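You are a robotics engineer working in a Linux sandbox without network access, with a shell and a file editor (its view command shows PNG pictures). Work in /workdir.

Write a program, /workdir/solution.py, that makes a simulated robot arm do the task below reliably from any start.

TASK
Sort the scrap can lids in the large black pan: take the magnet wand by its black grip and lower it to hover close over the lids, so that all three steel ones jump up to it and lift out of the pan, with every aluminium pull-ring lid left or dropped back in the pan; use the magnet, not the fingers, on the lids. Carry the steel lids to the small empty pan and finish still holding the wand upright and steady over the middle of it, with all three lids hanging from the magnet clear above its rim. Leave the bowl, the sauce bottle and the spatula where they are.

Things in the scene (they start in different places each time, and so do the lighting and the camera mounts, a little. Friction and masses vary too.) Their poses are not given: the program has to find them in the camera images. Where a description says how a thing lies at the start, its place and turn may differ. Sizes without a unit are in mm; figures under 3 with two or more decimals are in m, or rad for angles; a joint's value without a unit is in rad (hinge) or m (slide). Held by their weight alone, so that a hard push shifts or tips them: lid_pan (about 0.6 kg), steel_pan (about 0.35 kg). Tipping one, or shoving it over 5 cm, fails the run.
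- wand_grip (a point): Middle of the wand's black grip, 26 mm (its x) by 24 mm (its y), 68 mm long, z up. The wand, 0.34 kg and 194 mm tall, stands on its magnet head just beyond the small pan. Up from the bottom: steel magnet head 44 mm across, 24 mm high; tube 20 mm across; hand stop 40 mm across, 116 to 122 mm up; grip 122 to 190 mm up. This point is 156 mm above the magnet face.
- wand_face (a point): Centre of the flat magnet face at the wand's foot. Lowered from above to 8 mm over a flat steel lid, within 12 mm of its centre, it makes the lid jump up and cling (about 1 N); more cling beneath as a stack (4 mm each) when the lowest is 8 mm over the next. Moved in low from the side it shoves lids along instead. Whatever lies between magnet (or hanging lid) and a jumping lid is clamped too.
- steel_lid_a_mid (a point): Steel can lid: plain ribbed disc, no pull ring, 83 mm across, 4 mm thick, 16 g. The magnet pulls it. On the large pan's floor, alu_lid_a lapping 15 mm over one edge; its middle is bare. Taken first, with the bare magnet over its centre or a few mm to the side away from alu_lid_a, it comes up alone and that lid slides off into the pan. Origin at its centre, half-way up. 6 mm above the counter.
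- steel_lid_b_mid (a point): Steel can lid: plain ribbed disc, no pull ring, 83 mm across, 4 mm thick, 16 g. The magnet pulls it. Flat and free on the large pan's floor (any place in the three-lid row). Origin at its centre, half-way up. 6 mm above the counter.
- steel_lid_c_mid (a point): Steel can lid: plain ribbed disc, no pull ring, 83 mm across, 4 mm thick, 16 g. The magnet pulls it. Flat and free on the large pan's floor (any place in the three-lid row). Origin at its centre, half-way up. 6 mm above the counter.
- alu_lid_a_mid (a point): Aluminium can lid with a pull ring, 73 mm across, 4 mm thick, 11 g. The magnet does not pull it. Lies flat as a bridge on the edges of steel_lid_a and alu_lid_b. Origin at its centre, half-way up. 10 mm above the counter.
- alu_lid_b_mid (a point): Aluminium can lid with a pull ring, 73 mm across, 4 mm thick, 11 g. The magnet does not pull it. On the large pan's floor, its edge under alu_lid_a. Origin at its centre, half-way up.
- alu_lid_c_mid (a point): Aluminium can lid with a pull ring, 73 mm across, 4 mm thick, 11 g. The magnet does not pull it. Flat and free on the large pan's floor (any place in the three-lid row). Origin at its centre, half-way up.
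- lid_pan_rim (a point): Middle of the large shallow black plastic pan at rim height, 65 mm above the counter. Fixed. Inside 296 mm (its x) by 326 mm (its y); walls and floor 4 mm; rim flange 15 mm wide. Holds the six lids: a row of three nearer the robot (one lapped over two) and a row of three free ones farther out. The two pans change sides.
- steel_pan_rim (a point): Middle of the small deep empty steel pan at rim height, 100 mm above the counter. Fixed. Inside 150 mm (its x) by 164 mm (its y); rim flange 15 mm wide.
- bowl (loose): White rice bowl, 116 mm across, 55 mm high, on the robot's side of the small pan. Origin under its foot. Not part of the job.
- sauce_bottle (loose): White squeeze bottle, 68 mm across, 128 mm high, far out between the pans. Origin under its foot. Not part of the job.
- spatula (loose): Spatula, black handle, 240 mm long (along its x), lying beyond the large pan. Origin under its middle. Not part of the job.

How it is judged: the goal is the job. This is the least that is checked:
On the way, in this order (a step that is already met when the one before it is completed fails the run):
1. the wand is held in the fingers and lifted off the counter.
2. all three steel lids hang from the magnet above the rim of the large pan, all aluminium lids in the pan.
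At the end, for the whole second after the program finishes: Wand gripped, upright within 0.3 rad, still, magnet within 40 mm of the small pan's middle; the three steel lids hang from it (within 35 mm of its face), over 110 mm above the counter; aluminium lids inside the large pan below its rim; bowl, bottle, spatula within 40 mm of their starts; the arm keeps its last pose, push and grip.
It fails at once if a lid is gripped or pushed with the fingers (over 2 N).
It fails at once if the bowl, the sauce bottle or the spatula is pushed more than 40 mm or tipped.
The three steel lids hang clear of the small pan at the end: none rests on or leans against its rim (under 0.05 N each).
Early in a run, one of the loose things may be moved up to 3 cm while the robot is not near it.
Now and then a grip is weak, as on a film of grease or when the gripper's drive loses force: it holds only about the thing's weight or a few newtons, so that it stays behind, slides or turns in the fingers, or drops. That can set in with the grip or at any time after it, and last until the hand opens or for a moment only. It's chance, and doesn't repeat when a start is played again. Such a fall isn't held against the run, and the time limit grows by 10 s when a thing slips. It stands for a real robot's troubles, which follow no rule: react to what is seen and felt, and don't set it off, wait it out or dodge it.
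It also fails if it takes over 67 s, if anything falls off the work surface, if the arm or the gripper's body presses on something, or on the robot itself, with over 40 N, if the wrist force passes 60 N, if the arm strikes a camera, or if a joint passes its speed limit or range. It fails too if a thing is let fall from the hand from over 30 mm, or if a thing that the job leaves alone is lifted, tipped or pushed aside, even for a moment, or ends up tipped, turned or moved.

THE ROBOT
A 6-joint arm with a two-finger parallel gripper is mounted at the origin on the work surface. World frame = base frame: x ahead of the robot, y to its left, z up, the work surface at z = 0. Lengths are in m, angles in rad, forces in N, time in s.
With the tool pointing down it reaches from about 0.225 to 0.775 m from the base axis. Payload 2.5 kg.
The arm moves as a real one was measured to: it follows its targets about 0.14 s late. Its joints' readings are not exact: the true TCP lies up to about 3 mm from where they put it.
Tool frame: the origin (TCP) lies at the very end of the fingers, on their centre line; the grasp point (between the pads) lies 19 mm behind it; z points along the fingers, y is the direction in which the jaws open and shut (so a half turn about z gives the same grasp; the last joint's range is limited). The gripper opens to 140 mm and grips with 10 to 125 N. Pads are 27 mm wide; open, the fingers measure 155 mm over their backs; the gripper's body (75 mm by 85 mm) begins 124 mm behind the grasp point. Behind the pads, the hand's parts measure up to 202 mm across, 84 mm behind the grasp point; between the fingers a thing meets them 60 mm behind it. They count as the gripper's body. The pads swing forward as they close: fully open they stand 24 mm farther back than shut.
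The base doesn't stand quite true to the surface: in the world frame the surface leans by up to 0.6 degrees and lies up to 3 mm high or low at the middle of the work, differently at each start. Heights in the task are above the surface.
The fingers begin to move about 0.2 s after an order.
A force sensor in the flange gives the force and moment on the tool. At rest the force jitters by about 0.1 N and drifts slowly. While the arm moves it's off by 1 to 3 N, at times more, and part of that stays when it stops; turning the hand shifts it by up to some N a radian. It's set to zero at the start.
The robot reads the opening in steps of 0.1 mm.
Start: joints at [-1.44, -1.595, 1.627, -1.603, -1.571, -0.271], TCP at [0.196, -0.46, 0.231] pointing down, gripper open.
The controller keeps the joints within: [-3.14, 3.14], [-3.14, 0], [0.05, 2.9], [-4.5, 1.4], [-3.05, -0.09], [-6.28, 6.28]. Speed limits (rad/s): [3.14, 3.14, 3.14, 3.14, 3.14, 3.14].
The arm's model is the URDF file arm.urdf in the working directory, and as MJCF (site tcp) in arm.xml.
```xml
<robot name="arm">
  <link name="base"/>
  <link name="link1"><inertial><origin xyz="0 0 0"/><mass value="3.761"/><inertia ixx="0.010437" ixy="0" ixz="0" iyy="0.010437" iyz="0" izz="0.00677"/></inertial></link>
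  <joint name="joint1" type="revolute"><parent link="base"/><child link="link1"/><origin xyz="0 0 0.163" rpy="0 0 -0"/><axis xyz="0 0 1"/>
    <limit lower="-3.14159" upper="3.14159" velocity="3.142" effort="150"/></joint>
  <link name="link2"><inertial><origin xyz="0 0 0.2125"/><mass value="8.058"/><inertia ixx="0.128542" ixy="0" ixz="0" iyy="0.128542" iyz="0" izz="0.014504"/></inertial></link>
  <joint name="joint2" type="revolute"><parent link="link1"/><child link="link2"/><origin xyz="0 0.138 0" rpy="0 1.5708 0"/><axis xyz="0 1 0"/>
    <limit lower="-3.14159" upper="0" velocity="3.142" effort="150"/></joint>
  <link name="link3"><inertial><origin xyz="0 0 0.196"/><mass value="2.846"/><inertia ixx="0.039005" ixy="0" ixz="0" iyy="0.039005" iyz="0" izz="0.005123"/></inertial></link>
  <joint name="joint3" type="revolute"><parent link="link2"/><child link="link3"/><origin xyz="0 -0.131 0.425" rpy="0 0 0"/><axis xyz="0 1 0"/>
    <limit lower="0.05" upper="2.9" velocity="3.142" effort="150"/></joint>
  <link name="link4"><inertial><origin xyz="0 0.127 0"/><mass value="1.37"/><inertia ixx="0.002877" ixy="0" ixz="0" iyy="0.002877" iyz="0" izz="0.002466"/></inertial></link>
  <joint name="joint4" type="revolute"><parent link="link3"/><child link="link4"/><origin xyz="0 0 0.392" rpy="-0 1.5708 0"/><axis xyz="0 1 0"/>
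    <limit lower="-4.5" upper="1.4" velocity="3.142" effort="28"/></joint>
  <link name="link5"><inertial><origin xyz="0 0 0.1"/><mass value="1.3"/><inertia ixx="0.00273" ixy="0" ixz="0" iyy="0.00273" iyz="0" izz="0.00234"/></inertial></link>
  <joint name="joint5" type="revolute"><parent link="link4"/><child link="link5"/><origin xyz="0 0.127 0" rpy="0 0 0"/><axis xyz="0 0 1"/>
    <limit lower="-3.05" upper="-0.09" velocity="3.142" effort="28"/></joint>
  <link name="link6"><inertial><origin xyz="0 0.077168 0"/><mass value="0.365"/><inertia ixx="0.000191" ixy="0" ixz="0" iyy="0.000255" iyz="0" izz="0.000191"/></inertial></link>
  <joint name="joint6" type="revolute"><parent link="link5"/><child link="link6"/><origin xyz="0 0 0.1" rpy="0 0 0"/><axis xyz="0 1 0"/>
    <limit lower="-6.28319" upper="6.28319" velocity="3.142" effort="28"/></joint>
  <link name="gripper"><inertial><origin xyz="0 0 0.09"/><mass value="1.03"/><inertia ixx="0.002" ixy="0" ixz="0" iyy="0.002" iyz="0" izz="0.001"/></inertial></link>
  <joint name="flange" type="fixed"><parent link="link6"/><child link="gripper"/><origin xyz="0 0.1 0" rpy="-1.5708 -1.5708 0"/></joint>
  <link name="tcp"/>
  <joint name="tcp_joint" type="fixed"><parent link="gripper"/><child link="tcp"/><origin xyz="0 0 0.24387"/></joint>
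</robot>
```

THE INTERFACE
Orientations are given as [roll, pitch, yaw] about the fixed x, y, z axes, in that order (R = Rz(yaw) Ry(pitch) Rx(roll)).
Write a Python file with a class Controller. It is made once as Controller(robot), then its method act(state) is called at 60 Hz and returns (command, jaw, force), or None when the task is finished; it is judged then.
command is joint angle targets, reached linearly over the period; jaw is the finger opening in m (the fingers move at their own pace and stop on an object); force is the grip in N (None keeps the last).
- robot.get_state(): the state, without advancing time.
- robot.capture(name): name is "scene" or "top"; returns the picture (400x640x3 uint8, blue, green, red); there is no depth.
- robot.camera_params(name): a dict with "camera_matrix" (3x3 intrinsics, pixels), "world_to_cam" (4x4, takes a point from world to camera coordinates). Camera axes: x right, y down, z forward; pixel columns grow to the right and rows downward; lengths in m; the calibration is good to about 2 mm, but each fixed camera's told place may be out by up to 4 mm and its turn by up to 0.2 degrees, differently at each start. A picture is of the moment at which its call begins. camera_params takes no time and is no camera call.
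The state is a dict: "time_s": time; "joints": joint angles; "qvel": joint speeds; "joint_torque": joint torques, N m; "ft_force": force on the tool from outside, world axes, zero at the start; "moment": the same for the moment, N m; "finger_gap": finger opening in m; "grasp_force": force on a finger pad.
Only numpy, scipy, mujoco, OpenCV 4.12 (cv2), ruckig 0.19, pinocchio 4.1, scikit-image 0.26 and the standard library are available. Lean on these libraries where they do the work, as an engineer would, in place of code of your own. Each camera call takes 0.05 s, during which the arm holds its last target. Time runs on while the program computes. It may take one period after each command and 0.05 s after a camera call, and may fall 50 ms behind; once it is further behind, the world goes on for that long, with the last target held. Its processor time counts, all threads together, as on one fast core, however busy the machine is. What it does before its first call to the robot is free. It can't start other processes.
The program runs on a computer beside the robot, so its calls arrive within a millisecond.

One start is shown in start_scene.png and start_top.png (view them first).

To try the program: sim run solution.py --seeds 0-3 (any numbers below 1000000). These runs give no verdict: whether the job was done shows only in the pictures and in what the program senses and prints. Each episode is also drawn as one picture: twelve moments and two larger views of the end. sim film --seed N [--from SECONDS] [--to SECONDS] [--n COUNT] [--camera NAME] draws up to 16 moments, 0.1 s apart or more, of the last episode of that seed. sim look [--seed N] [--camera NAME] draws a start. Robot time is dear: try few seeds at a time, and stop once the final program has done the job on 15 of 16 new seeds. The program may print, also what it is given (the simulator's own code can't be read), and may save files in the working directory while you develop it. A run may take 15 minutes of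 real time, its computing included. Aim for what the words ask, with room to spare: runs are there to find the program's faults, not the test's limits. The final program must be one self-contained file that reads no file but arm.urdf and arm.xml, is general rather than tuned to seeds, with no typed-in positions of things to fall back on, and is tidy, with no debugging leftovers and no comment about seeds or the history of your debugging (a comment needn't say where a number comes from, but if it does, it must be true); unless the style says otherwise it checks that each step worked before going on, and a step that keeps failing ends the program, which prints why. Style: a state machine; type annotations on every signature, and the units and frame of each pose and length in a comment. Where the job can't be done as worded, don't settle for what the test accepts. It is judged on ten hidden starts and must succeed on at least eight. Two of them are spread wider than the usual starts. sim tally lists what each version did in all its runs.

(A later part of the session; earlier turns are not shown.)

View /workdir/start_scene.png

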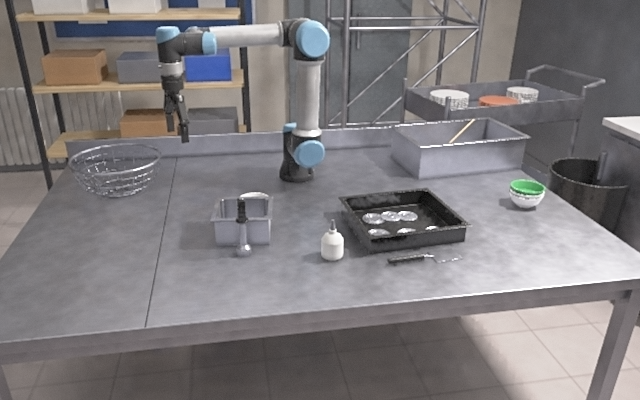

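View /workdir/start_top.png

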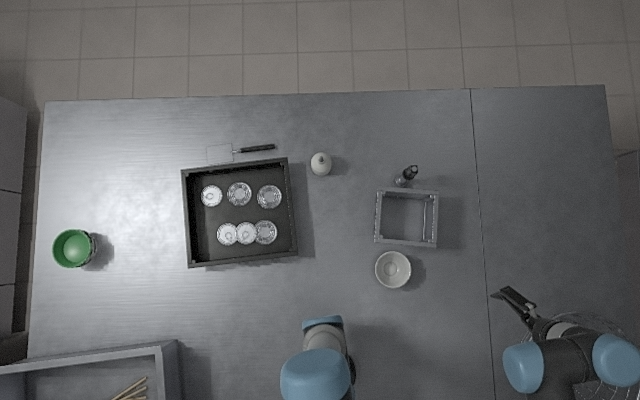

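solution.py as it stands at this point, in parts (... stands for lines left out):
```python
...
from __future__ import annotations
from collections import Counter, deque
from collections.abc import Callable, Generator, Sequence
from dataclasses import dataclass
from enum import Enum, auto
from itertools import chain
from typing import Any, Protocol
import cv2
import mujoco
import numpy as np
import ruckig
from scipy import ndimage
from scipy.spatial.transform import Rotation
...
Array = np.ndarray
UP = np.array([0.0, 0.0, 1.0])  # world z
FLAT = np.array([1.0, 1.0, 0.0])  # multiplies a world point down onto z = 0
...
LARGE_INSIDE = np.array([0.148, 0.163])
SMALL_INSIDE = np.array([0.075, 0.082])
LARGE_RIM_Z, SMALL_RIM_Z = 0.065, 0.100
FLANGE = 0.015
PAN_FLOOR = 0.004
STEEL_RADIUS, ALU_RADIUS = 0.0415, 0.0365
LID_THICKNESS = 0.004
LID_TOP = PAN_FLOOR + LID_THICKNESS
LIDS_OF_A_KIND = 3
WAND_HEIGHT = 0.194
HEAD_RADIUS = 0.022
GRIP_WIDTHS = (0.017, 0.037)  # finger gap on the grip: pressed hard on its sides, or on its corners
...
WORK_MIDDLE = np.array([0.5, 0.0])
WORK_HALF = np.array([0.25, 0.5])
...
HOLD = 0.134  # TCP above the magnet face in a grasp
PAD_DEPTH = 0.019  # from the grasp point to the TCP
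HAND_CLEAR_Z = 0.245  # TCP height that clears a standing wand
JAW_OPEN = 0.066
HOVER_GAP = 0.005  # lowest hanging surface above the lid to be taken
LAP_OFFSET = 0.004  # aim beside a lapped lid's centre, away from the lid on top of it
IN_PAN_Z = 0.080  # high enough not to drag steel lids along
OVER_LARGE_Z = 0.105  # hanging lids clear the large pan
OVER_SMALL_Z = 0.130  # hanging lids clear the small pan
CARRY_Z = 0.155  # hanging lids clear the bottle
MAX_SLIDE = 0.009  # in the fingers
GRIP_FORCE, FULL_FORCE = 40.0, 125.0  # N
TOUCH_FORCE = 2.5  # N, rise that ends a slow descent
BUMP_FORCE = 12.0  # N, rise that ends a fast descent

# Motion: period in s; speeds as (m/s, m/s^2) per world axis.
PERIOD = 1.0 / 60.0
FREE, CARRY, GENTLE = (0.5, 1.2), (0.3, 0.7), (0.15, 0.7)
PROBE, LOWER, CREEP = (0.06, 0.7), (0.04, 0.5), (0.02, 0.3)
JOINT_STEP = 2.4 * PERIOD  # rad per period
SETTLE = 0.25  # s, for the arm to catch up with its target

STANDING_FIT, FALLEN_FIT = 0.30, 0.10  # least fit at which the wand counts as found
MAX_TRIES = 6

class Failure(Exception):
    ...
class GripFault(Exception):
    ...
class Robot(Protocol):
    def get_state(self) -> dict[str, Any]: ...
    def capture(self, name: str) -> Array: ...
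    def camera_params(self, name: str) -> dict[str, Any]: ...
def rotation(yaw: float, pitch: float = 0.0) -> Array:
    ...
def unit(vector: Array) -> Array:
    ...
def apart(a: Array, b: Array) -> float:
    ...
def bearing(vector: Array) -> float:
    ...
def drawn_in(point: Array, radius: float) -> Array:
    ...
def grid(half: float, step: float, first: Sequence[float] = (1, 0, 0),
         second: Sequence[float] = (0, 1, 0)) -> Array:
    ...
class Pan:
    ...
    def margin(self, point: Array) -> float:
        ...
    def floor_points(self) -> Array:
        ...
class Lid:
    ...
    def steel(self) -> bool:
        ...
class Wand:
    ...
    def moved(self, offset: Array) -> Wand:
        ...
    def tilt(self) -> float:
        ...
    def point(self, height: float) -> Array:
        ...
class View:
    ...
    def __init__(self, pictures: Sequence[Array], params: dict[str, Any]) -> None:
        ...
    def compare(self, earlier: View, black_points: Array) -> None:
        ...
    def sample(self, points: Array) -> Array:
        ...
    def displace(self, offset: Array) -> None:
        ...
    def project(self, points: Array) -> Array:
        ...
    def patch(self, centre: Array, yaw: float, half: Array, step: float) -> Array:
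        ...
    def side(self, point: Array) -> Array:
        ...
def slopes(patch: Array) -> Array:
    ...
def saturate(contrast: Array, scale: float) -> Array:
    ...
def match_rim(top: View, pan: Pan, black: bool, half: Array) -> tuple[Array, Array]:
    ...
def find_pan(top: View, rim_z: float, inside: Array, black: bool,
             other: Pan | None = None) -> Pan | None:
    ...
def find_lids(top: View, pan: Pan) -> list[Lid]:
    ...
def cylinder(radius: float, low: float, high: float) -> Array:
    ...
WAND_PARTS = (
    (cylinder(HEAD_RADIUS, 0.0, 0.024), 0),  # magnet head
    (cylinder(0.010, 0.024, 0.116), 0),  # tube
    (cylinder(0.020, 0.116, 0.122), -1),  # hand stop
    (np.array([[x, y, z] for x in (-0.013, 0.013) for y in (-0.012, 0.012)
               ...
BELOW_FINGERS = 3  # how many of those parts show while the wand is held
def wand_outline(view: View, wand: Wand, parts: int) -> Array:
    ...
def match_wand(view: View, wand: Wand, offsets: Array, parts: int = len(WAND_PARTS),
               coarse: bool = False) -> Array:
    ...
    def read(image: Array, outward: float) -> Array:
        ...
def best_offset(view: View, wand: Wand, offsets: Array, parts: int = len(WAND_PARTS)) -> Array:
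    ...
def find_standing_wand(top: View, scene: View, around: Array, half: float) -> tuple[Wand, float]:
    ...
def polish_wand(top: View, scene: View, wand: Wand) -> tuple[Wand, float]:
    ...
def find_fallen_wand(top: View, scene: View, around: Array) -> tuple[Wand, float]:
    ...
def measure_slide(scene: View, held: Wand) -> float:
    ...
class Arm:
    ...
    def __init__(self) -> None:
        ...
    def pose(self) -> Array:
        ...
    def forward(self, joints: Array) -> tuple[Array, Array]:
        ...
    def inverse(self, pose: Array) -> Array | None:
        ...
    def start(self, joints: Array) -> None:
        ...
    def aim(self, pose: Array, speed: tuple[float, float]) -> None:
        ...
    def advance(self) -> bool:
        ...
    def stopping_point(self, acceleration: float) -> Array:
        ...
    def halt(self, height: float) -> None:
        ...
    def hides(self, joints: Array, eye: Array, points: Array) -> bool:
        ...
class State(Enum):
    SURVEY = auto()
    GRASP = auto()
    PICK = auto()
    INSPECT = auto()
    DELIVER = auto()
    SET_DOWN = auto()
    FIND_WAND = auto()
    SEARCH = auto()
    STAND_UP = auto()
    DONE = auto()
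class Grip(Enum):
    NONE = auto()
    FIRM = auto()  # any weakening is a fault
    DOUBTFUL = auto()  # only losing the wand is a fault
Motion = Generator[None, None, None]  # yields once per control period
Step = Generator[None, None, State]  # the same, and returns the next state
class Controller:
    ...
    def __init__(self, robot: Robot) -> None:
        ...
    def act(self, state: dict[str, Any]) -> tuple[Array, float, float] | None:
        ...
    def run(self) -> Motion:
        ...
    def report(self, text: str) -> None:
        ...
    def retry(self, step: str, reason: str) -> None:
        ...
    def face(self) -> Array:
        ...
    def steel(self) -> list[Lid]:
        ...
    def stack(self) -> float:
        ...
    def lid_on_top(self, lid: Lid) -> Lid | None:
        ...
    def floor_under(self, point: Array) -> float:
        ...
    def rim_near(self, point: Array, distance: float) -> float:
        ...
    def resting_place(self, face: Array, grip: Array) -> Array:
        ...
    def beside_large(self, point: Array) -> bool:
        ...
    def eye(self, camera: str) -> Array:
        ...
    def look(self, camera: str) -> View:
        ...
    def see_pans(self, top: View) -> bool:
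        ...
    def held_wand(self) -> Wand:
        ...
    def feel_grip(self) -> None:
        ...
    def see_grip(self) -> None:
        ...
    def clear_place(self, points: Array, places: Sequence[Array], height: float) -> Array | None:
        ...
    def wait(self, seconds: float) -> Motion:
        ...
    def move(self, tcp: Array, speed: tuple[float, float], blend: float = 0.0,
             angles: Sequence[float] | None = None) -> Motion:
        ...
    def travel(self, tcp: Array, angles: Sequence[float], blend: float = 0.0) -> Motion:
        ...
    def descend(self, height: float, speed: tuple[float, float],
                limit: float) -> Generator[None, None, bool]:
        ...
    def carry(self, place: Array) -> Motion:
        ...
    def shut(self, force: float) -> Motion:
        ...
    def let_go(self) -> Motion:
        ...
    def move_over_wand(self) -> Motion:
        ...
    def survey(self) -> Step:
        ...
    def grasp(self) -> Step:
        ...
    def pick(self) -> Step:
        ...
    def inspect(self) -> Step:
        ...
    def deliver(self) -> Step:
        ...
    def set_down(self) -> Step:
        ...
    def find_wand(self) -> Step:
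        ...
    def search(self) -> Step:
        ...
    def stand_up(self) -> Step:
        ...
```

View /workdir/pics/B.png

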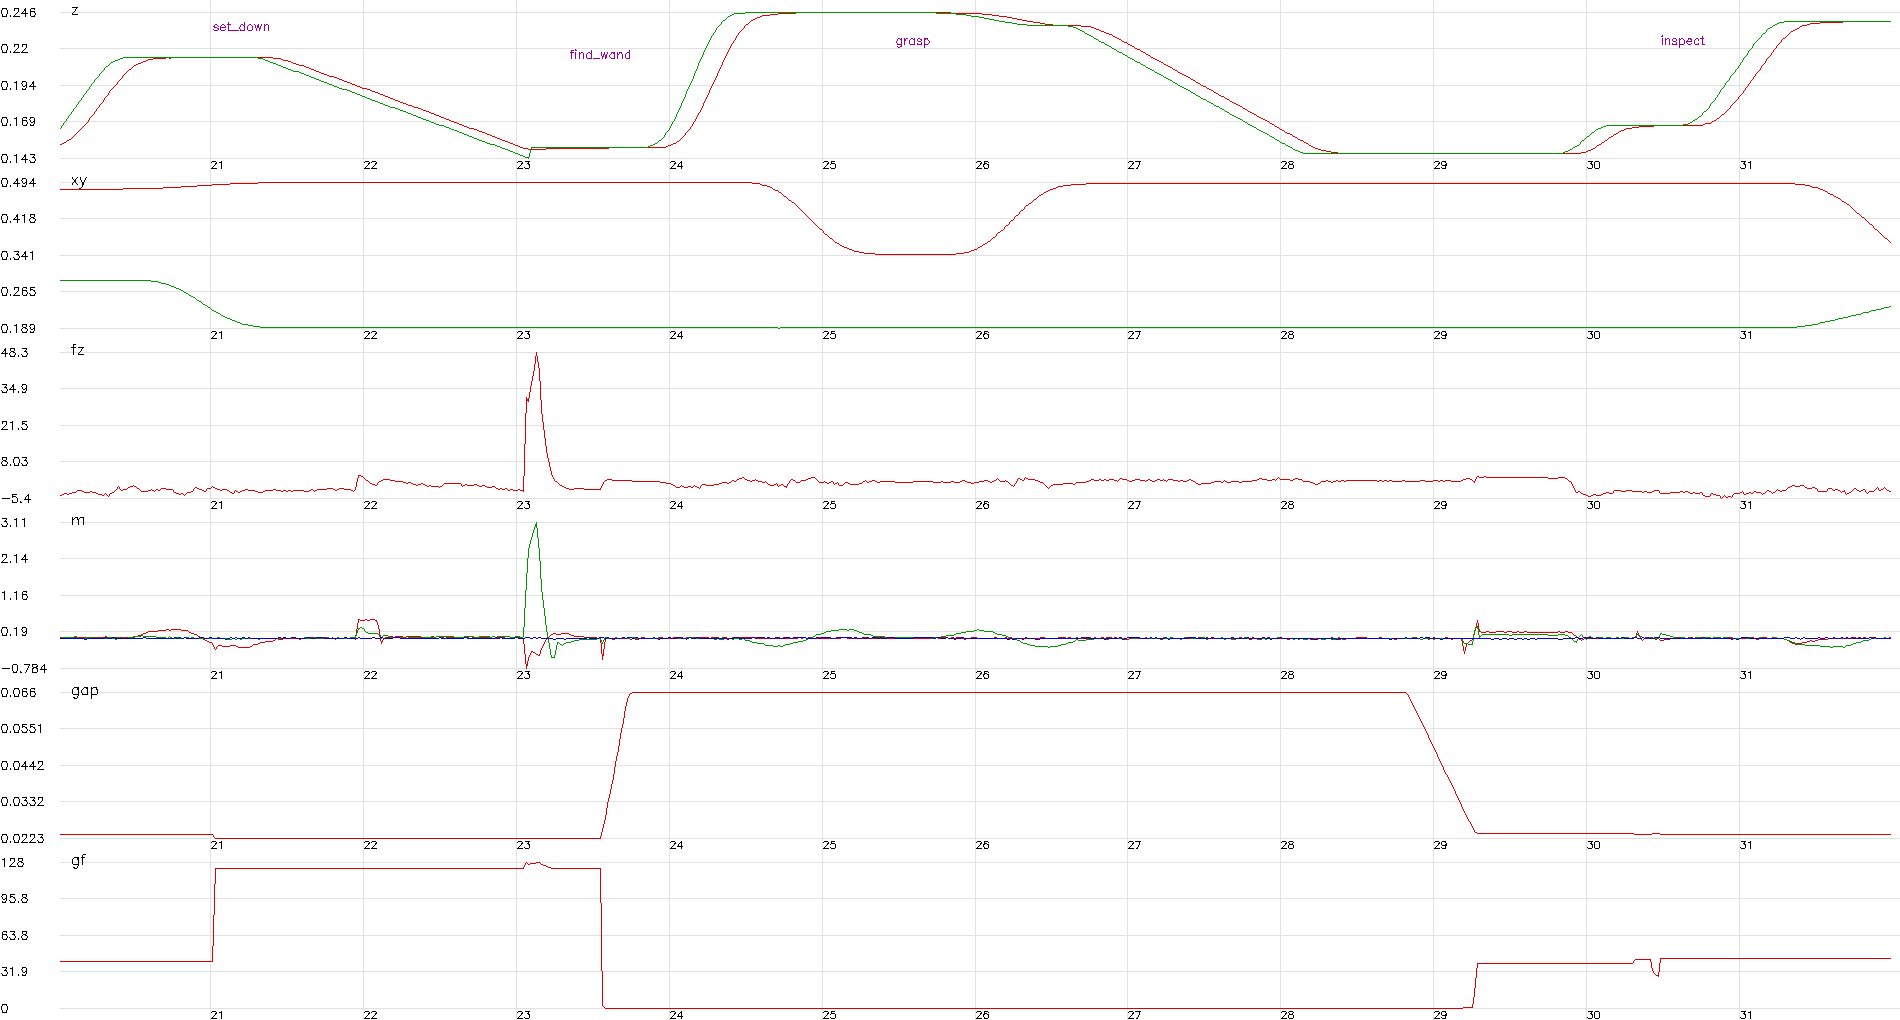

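```bash
cd /workdir && sed -i 's/PROBE, LOWER, CREEP = (0.06, 0.7), (0.04, 0.5), (0.02, 0.3)/PROBE, LOWER, CREEP = (0.06, 0.7), (0.03, 0.5), (0.02, 0.3)/' solution.py && grep -n "LOWER" solution.py && md5sum solution.py && sim run solution.py --seeds 100-103 | cut -c1-300
```

```text
69:PROBE, LOWER, CREEP = (0.06, 0.7), (0.03, 0.5), (0.02, 0.3)
979:        yield from self.descend(rest - 0.004, LOWER, 2 * TOUCH_FORCE)
1056:            yield from self.descend(tcp[2], LOWER, 2 * TOUCH_FORCE)
1078:            yield from self.descend(rest - 0.02, LOWER, 2 * TOUCH_FORCE)
f2c333dd5b281d27c836467bbaf682aa  solution.py
seed 100: ran (31.51 s, 1.14 s of it while the program computed)
  peaks (forces smoothed over 0.04 s; joint_speed as a share of its limit): {'wrist_N': 7.75, 'joint_speed': 0.48}
  printed:
     30.2 s  done: only aluminium is left in the large pan; holding over the small one
seed 101: ran (30.08 s, 1.22 s of it while the program computed)
  peaks (forces smoothed over 0.04 s; joint_speed as a share of its limit): {'wrist_N': 6.67, 'joint_speed': 0.5}
  printed:
     28.8 s  done: only aluminium is left in the large pan; holding over the small one
seed 102: ran (29.47 s, 1.22 s of it while the program computed)
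  peaks (forces smoothed over 0.04 s; joint_speed as a share of its limit): {'wrist_N': 6.52, 'joint_speed': 0.37}
  printed:
     13.5 s  the magnet touched down; hovering higher from now on
     28.2 s  done: only aluminium is left in the large pan; holding over the small one
seed 103: ran (30.6 s, 1.2 s of it while the program computed)
  peaks (forces smoothed over 0.04 s; joint_speed as a share of its limit): {'wrist_N': 4.22, 'joint_speed': 0.49}
  printed:
     29.3 s  done: only aluminium is left in the large pan; holding over the small one
seed 100 drawn, picture: /workdir/pics/film_45_100.png
seed 101 drawn, picture: /workdir/pics/film_45_101.png
seed 102 drawn, picture: /workdir/pics/film_45_102.png
seed 103 drawn, picture: /workdir/pics/film_45_103.png
4 run
```

View /workdir/pics/film_45_100.png

View /workdir/pics/film_45_101.png

View /workdir/pics/film_45_102.png

View /workdir/pics/film_45_103.png

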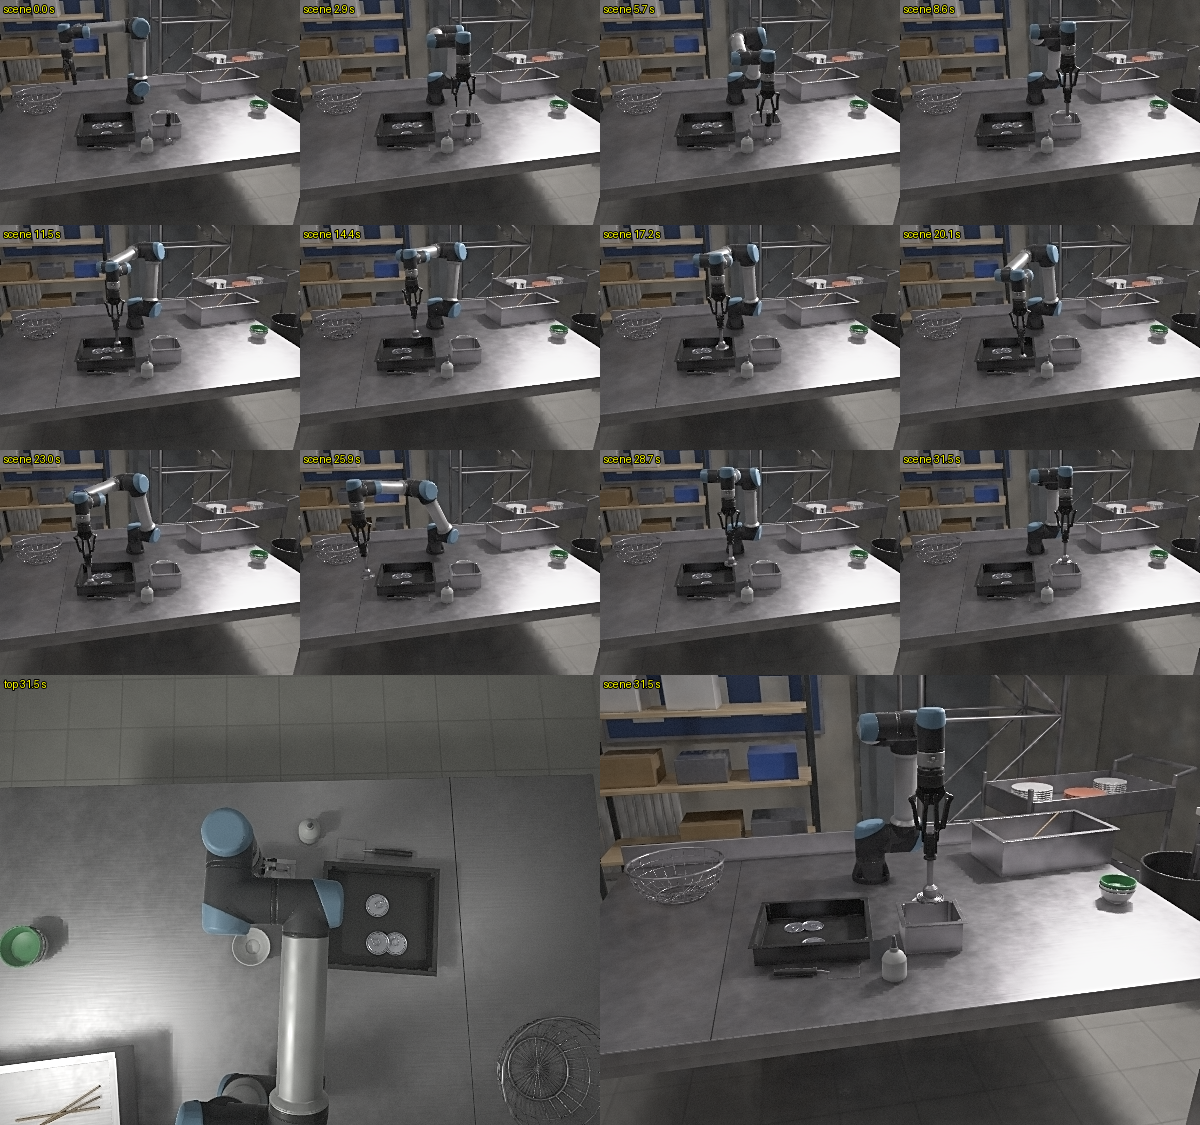

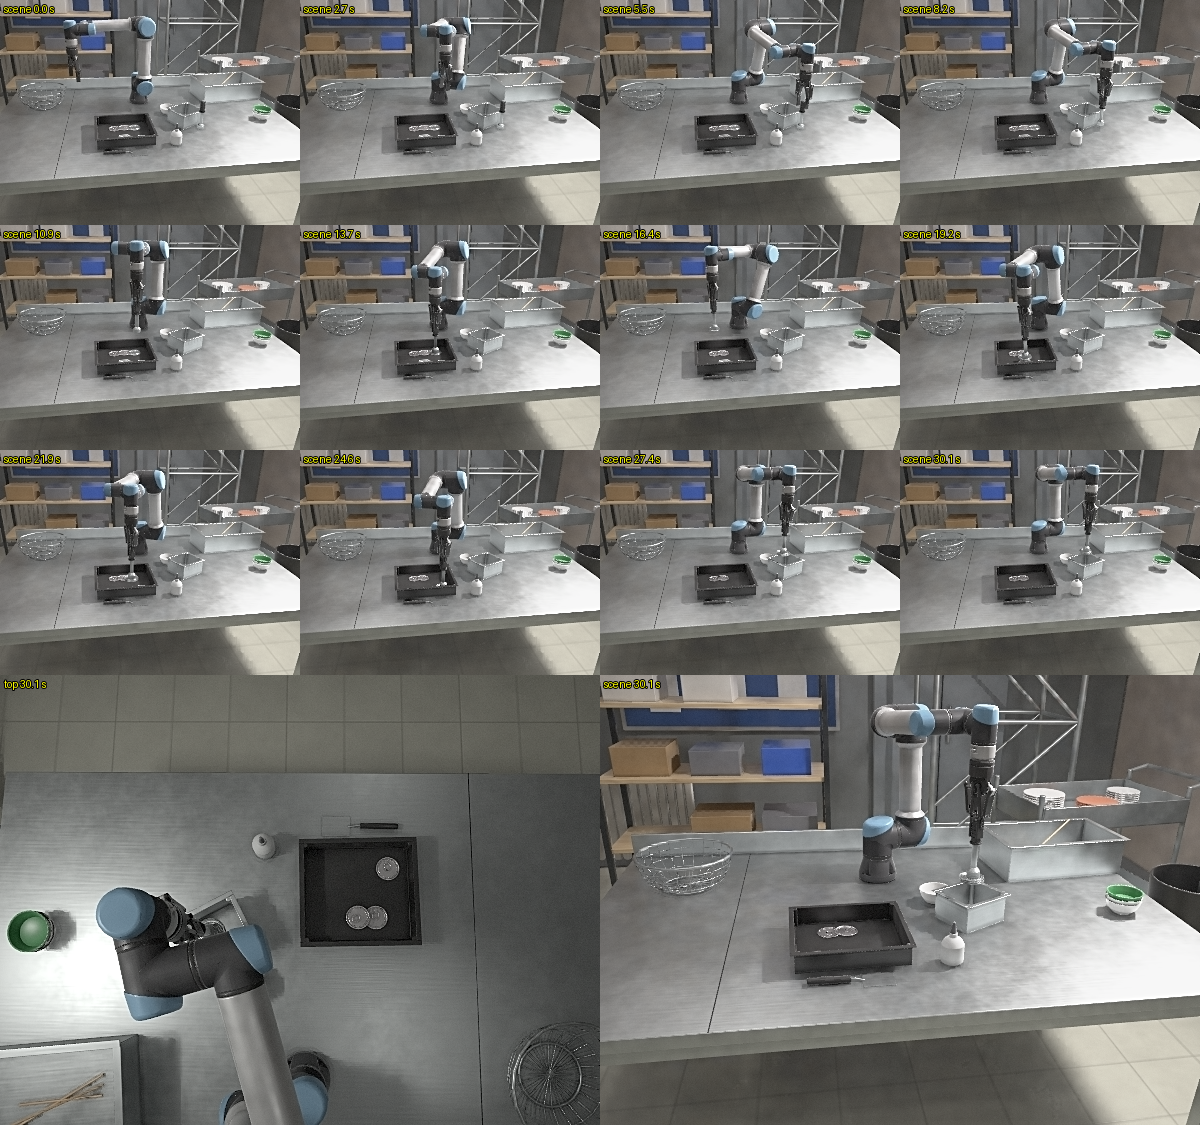

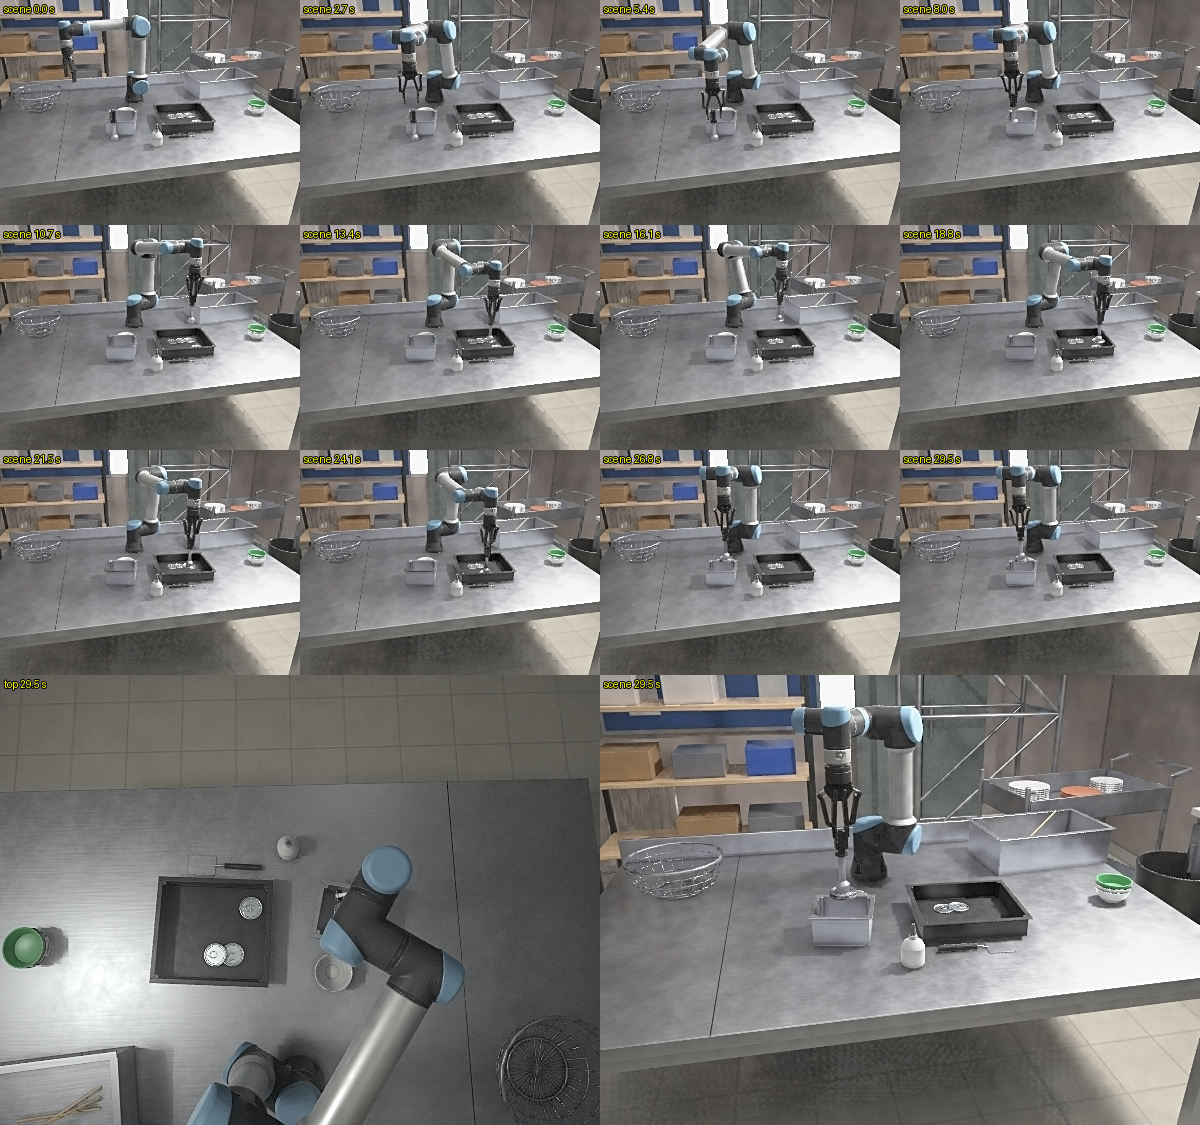

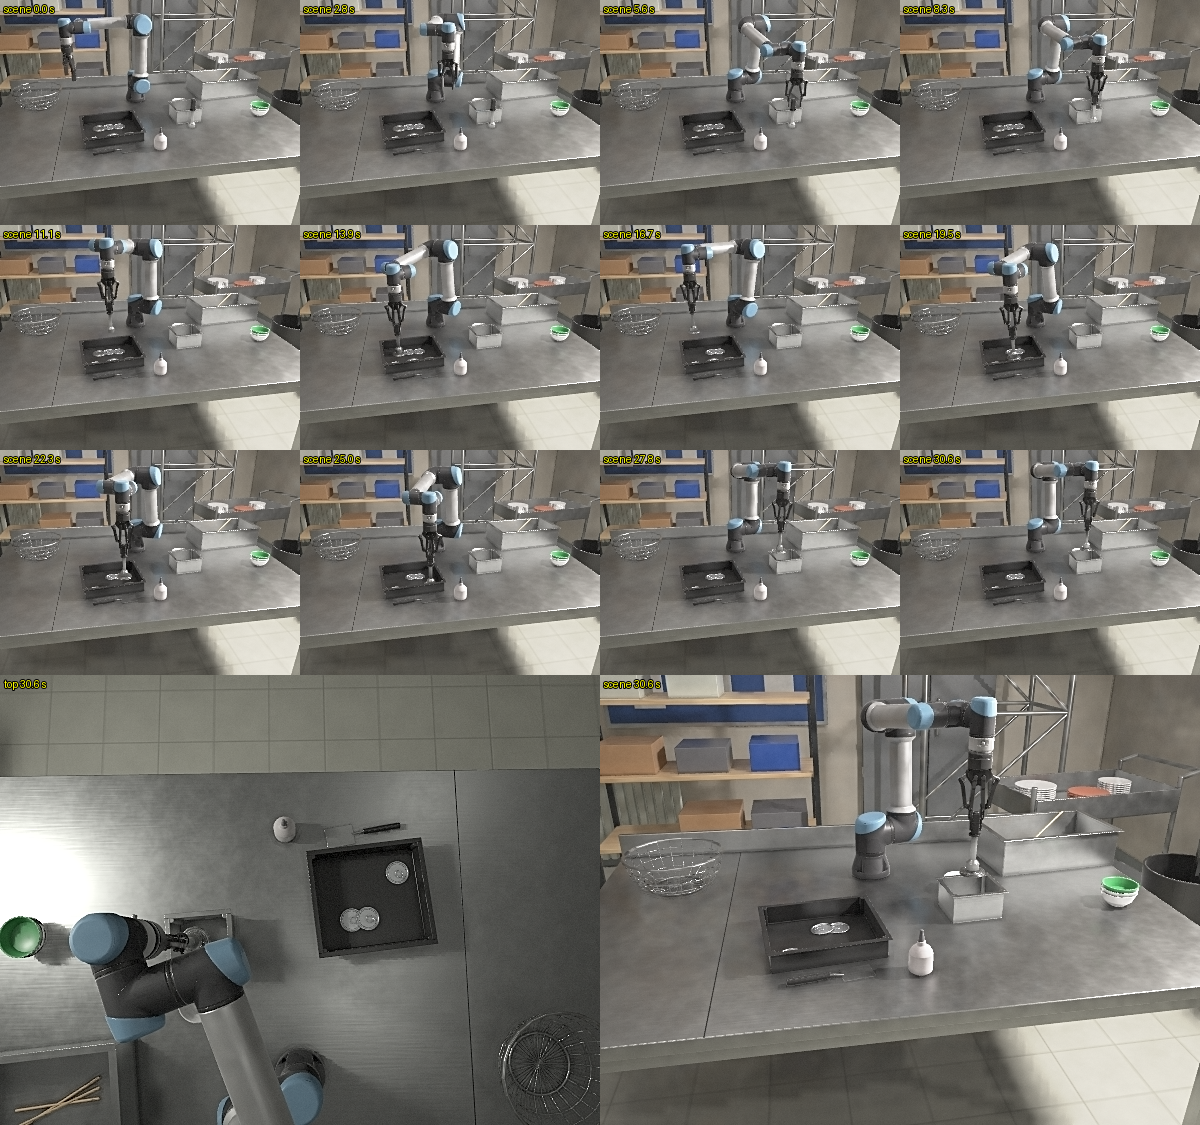

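```bash
cd /workdir && sim run solution.py --seeds 104-107 | cut -c1-300
```

```text
seed 104: ran (28.81 s, 1.11 s of it while the program computed)
  peaks (forces smoothed over 0.04 s; joint_speed as a share of its limit): {'wrist_N': 5.39, 'joint_speed': 0.31}
  printed:
     27.5 s  done: only aluminium is left in the large pan; holding over the small one
seed 105: ran (30.49 s, 1.21 s of it while the program computed)
  peaks (forces smoothed over 0.04 s; joint_speed as a share of its limit): {'wrist_N': 4.98, 'joint_speed': 0.38}
  printed:
     29.2 s  done: only aluminium is left in the large pan; holding over the small one
seed 106: ran (31.72 s, 1.13 s of it while the program computed)
  peaks (forces smoothed over 0.04 s; joint_speed as a share of its limit): {'wrist_N': 4.58, 'joint_speed': 0.48}
  printed:
     30.4 s  done: only aluminium is left in the large pan; holding over the small one
seed 107: ran (29.05 s, 1.15 s of it while the program computed)
  peaks (forces smoothed over 0.04 s; joint_speed as a share of its limit): {'wrist_N': 7.63, 'joint_speed': 0.37}
  printed:
     27.8 s  done: only aluminium is left in the large pan; holding over the small one
seed 104 drawn, picture: /workdir/pics/film_49_104.png
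seed 105 drawn, picture: /workdir/pics/film_49_105.png
seed 106 drawn, picture: /workdir/pics/film_49_106.png
seed 107 drawn, picture: /workdir/pics/film_49_107.png
4 run
```

View /workdir/pics/film_49_104.png

View /workdir/pics/film_49_105.png

View /workdir/pics/film_49_106.png

View /workdir/pics/film_49_107.png

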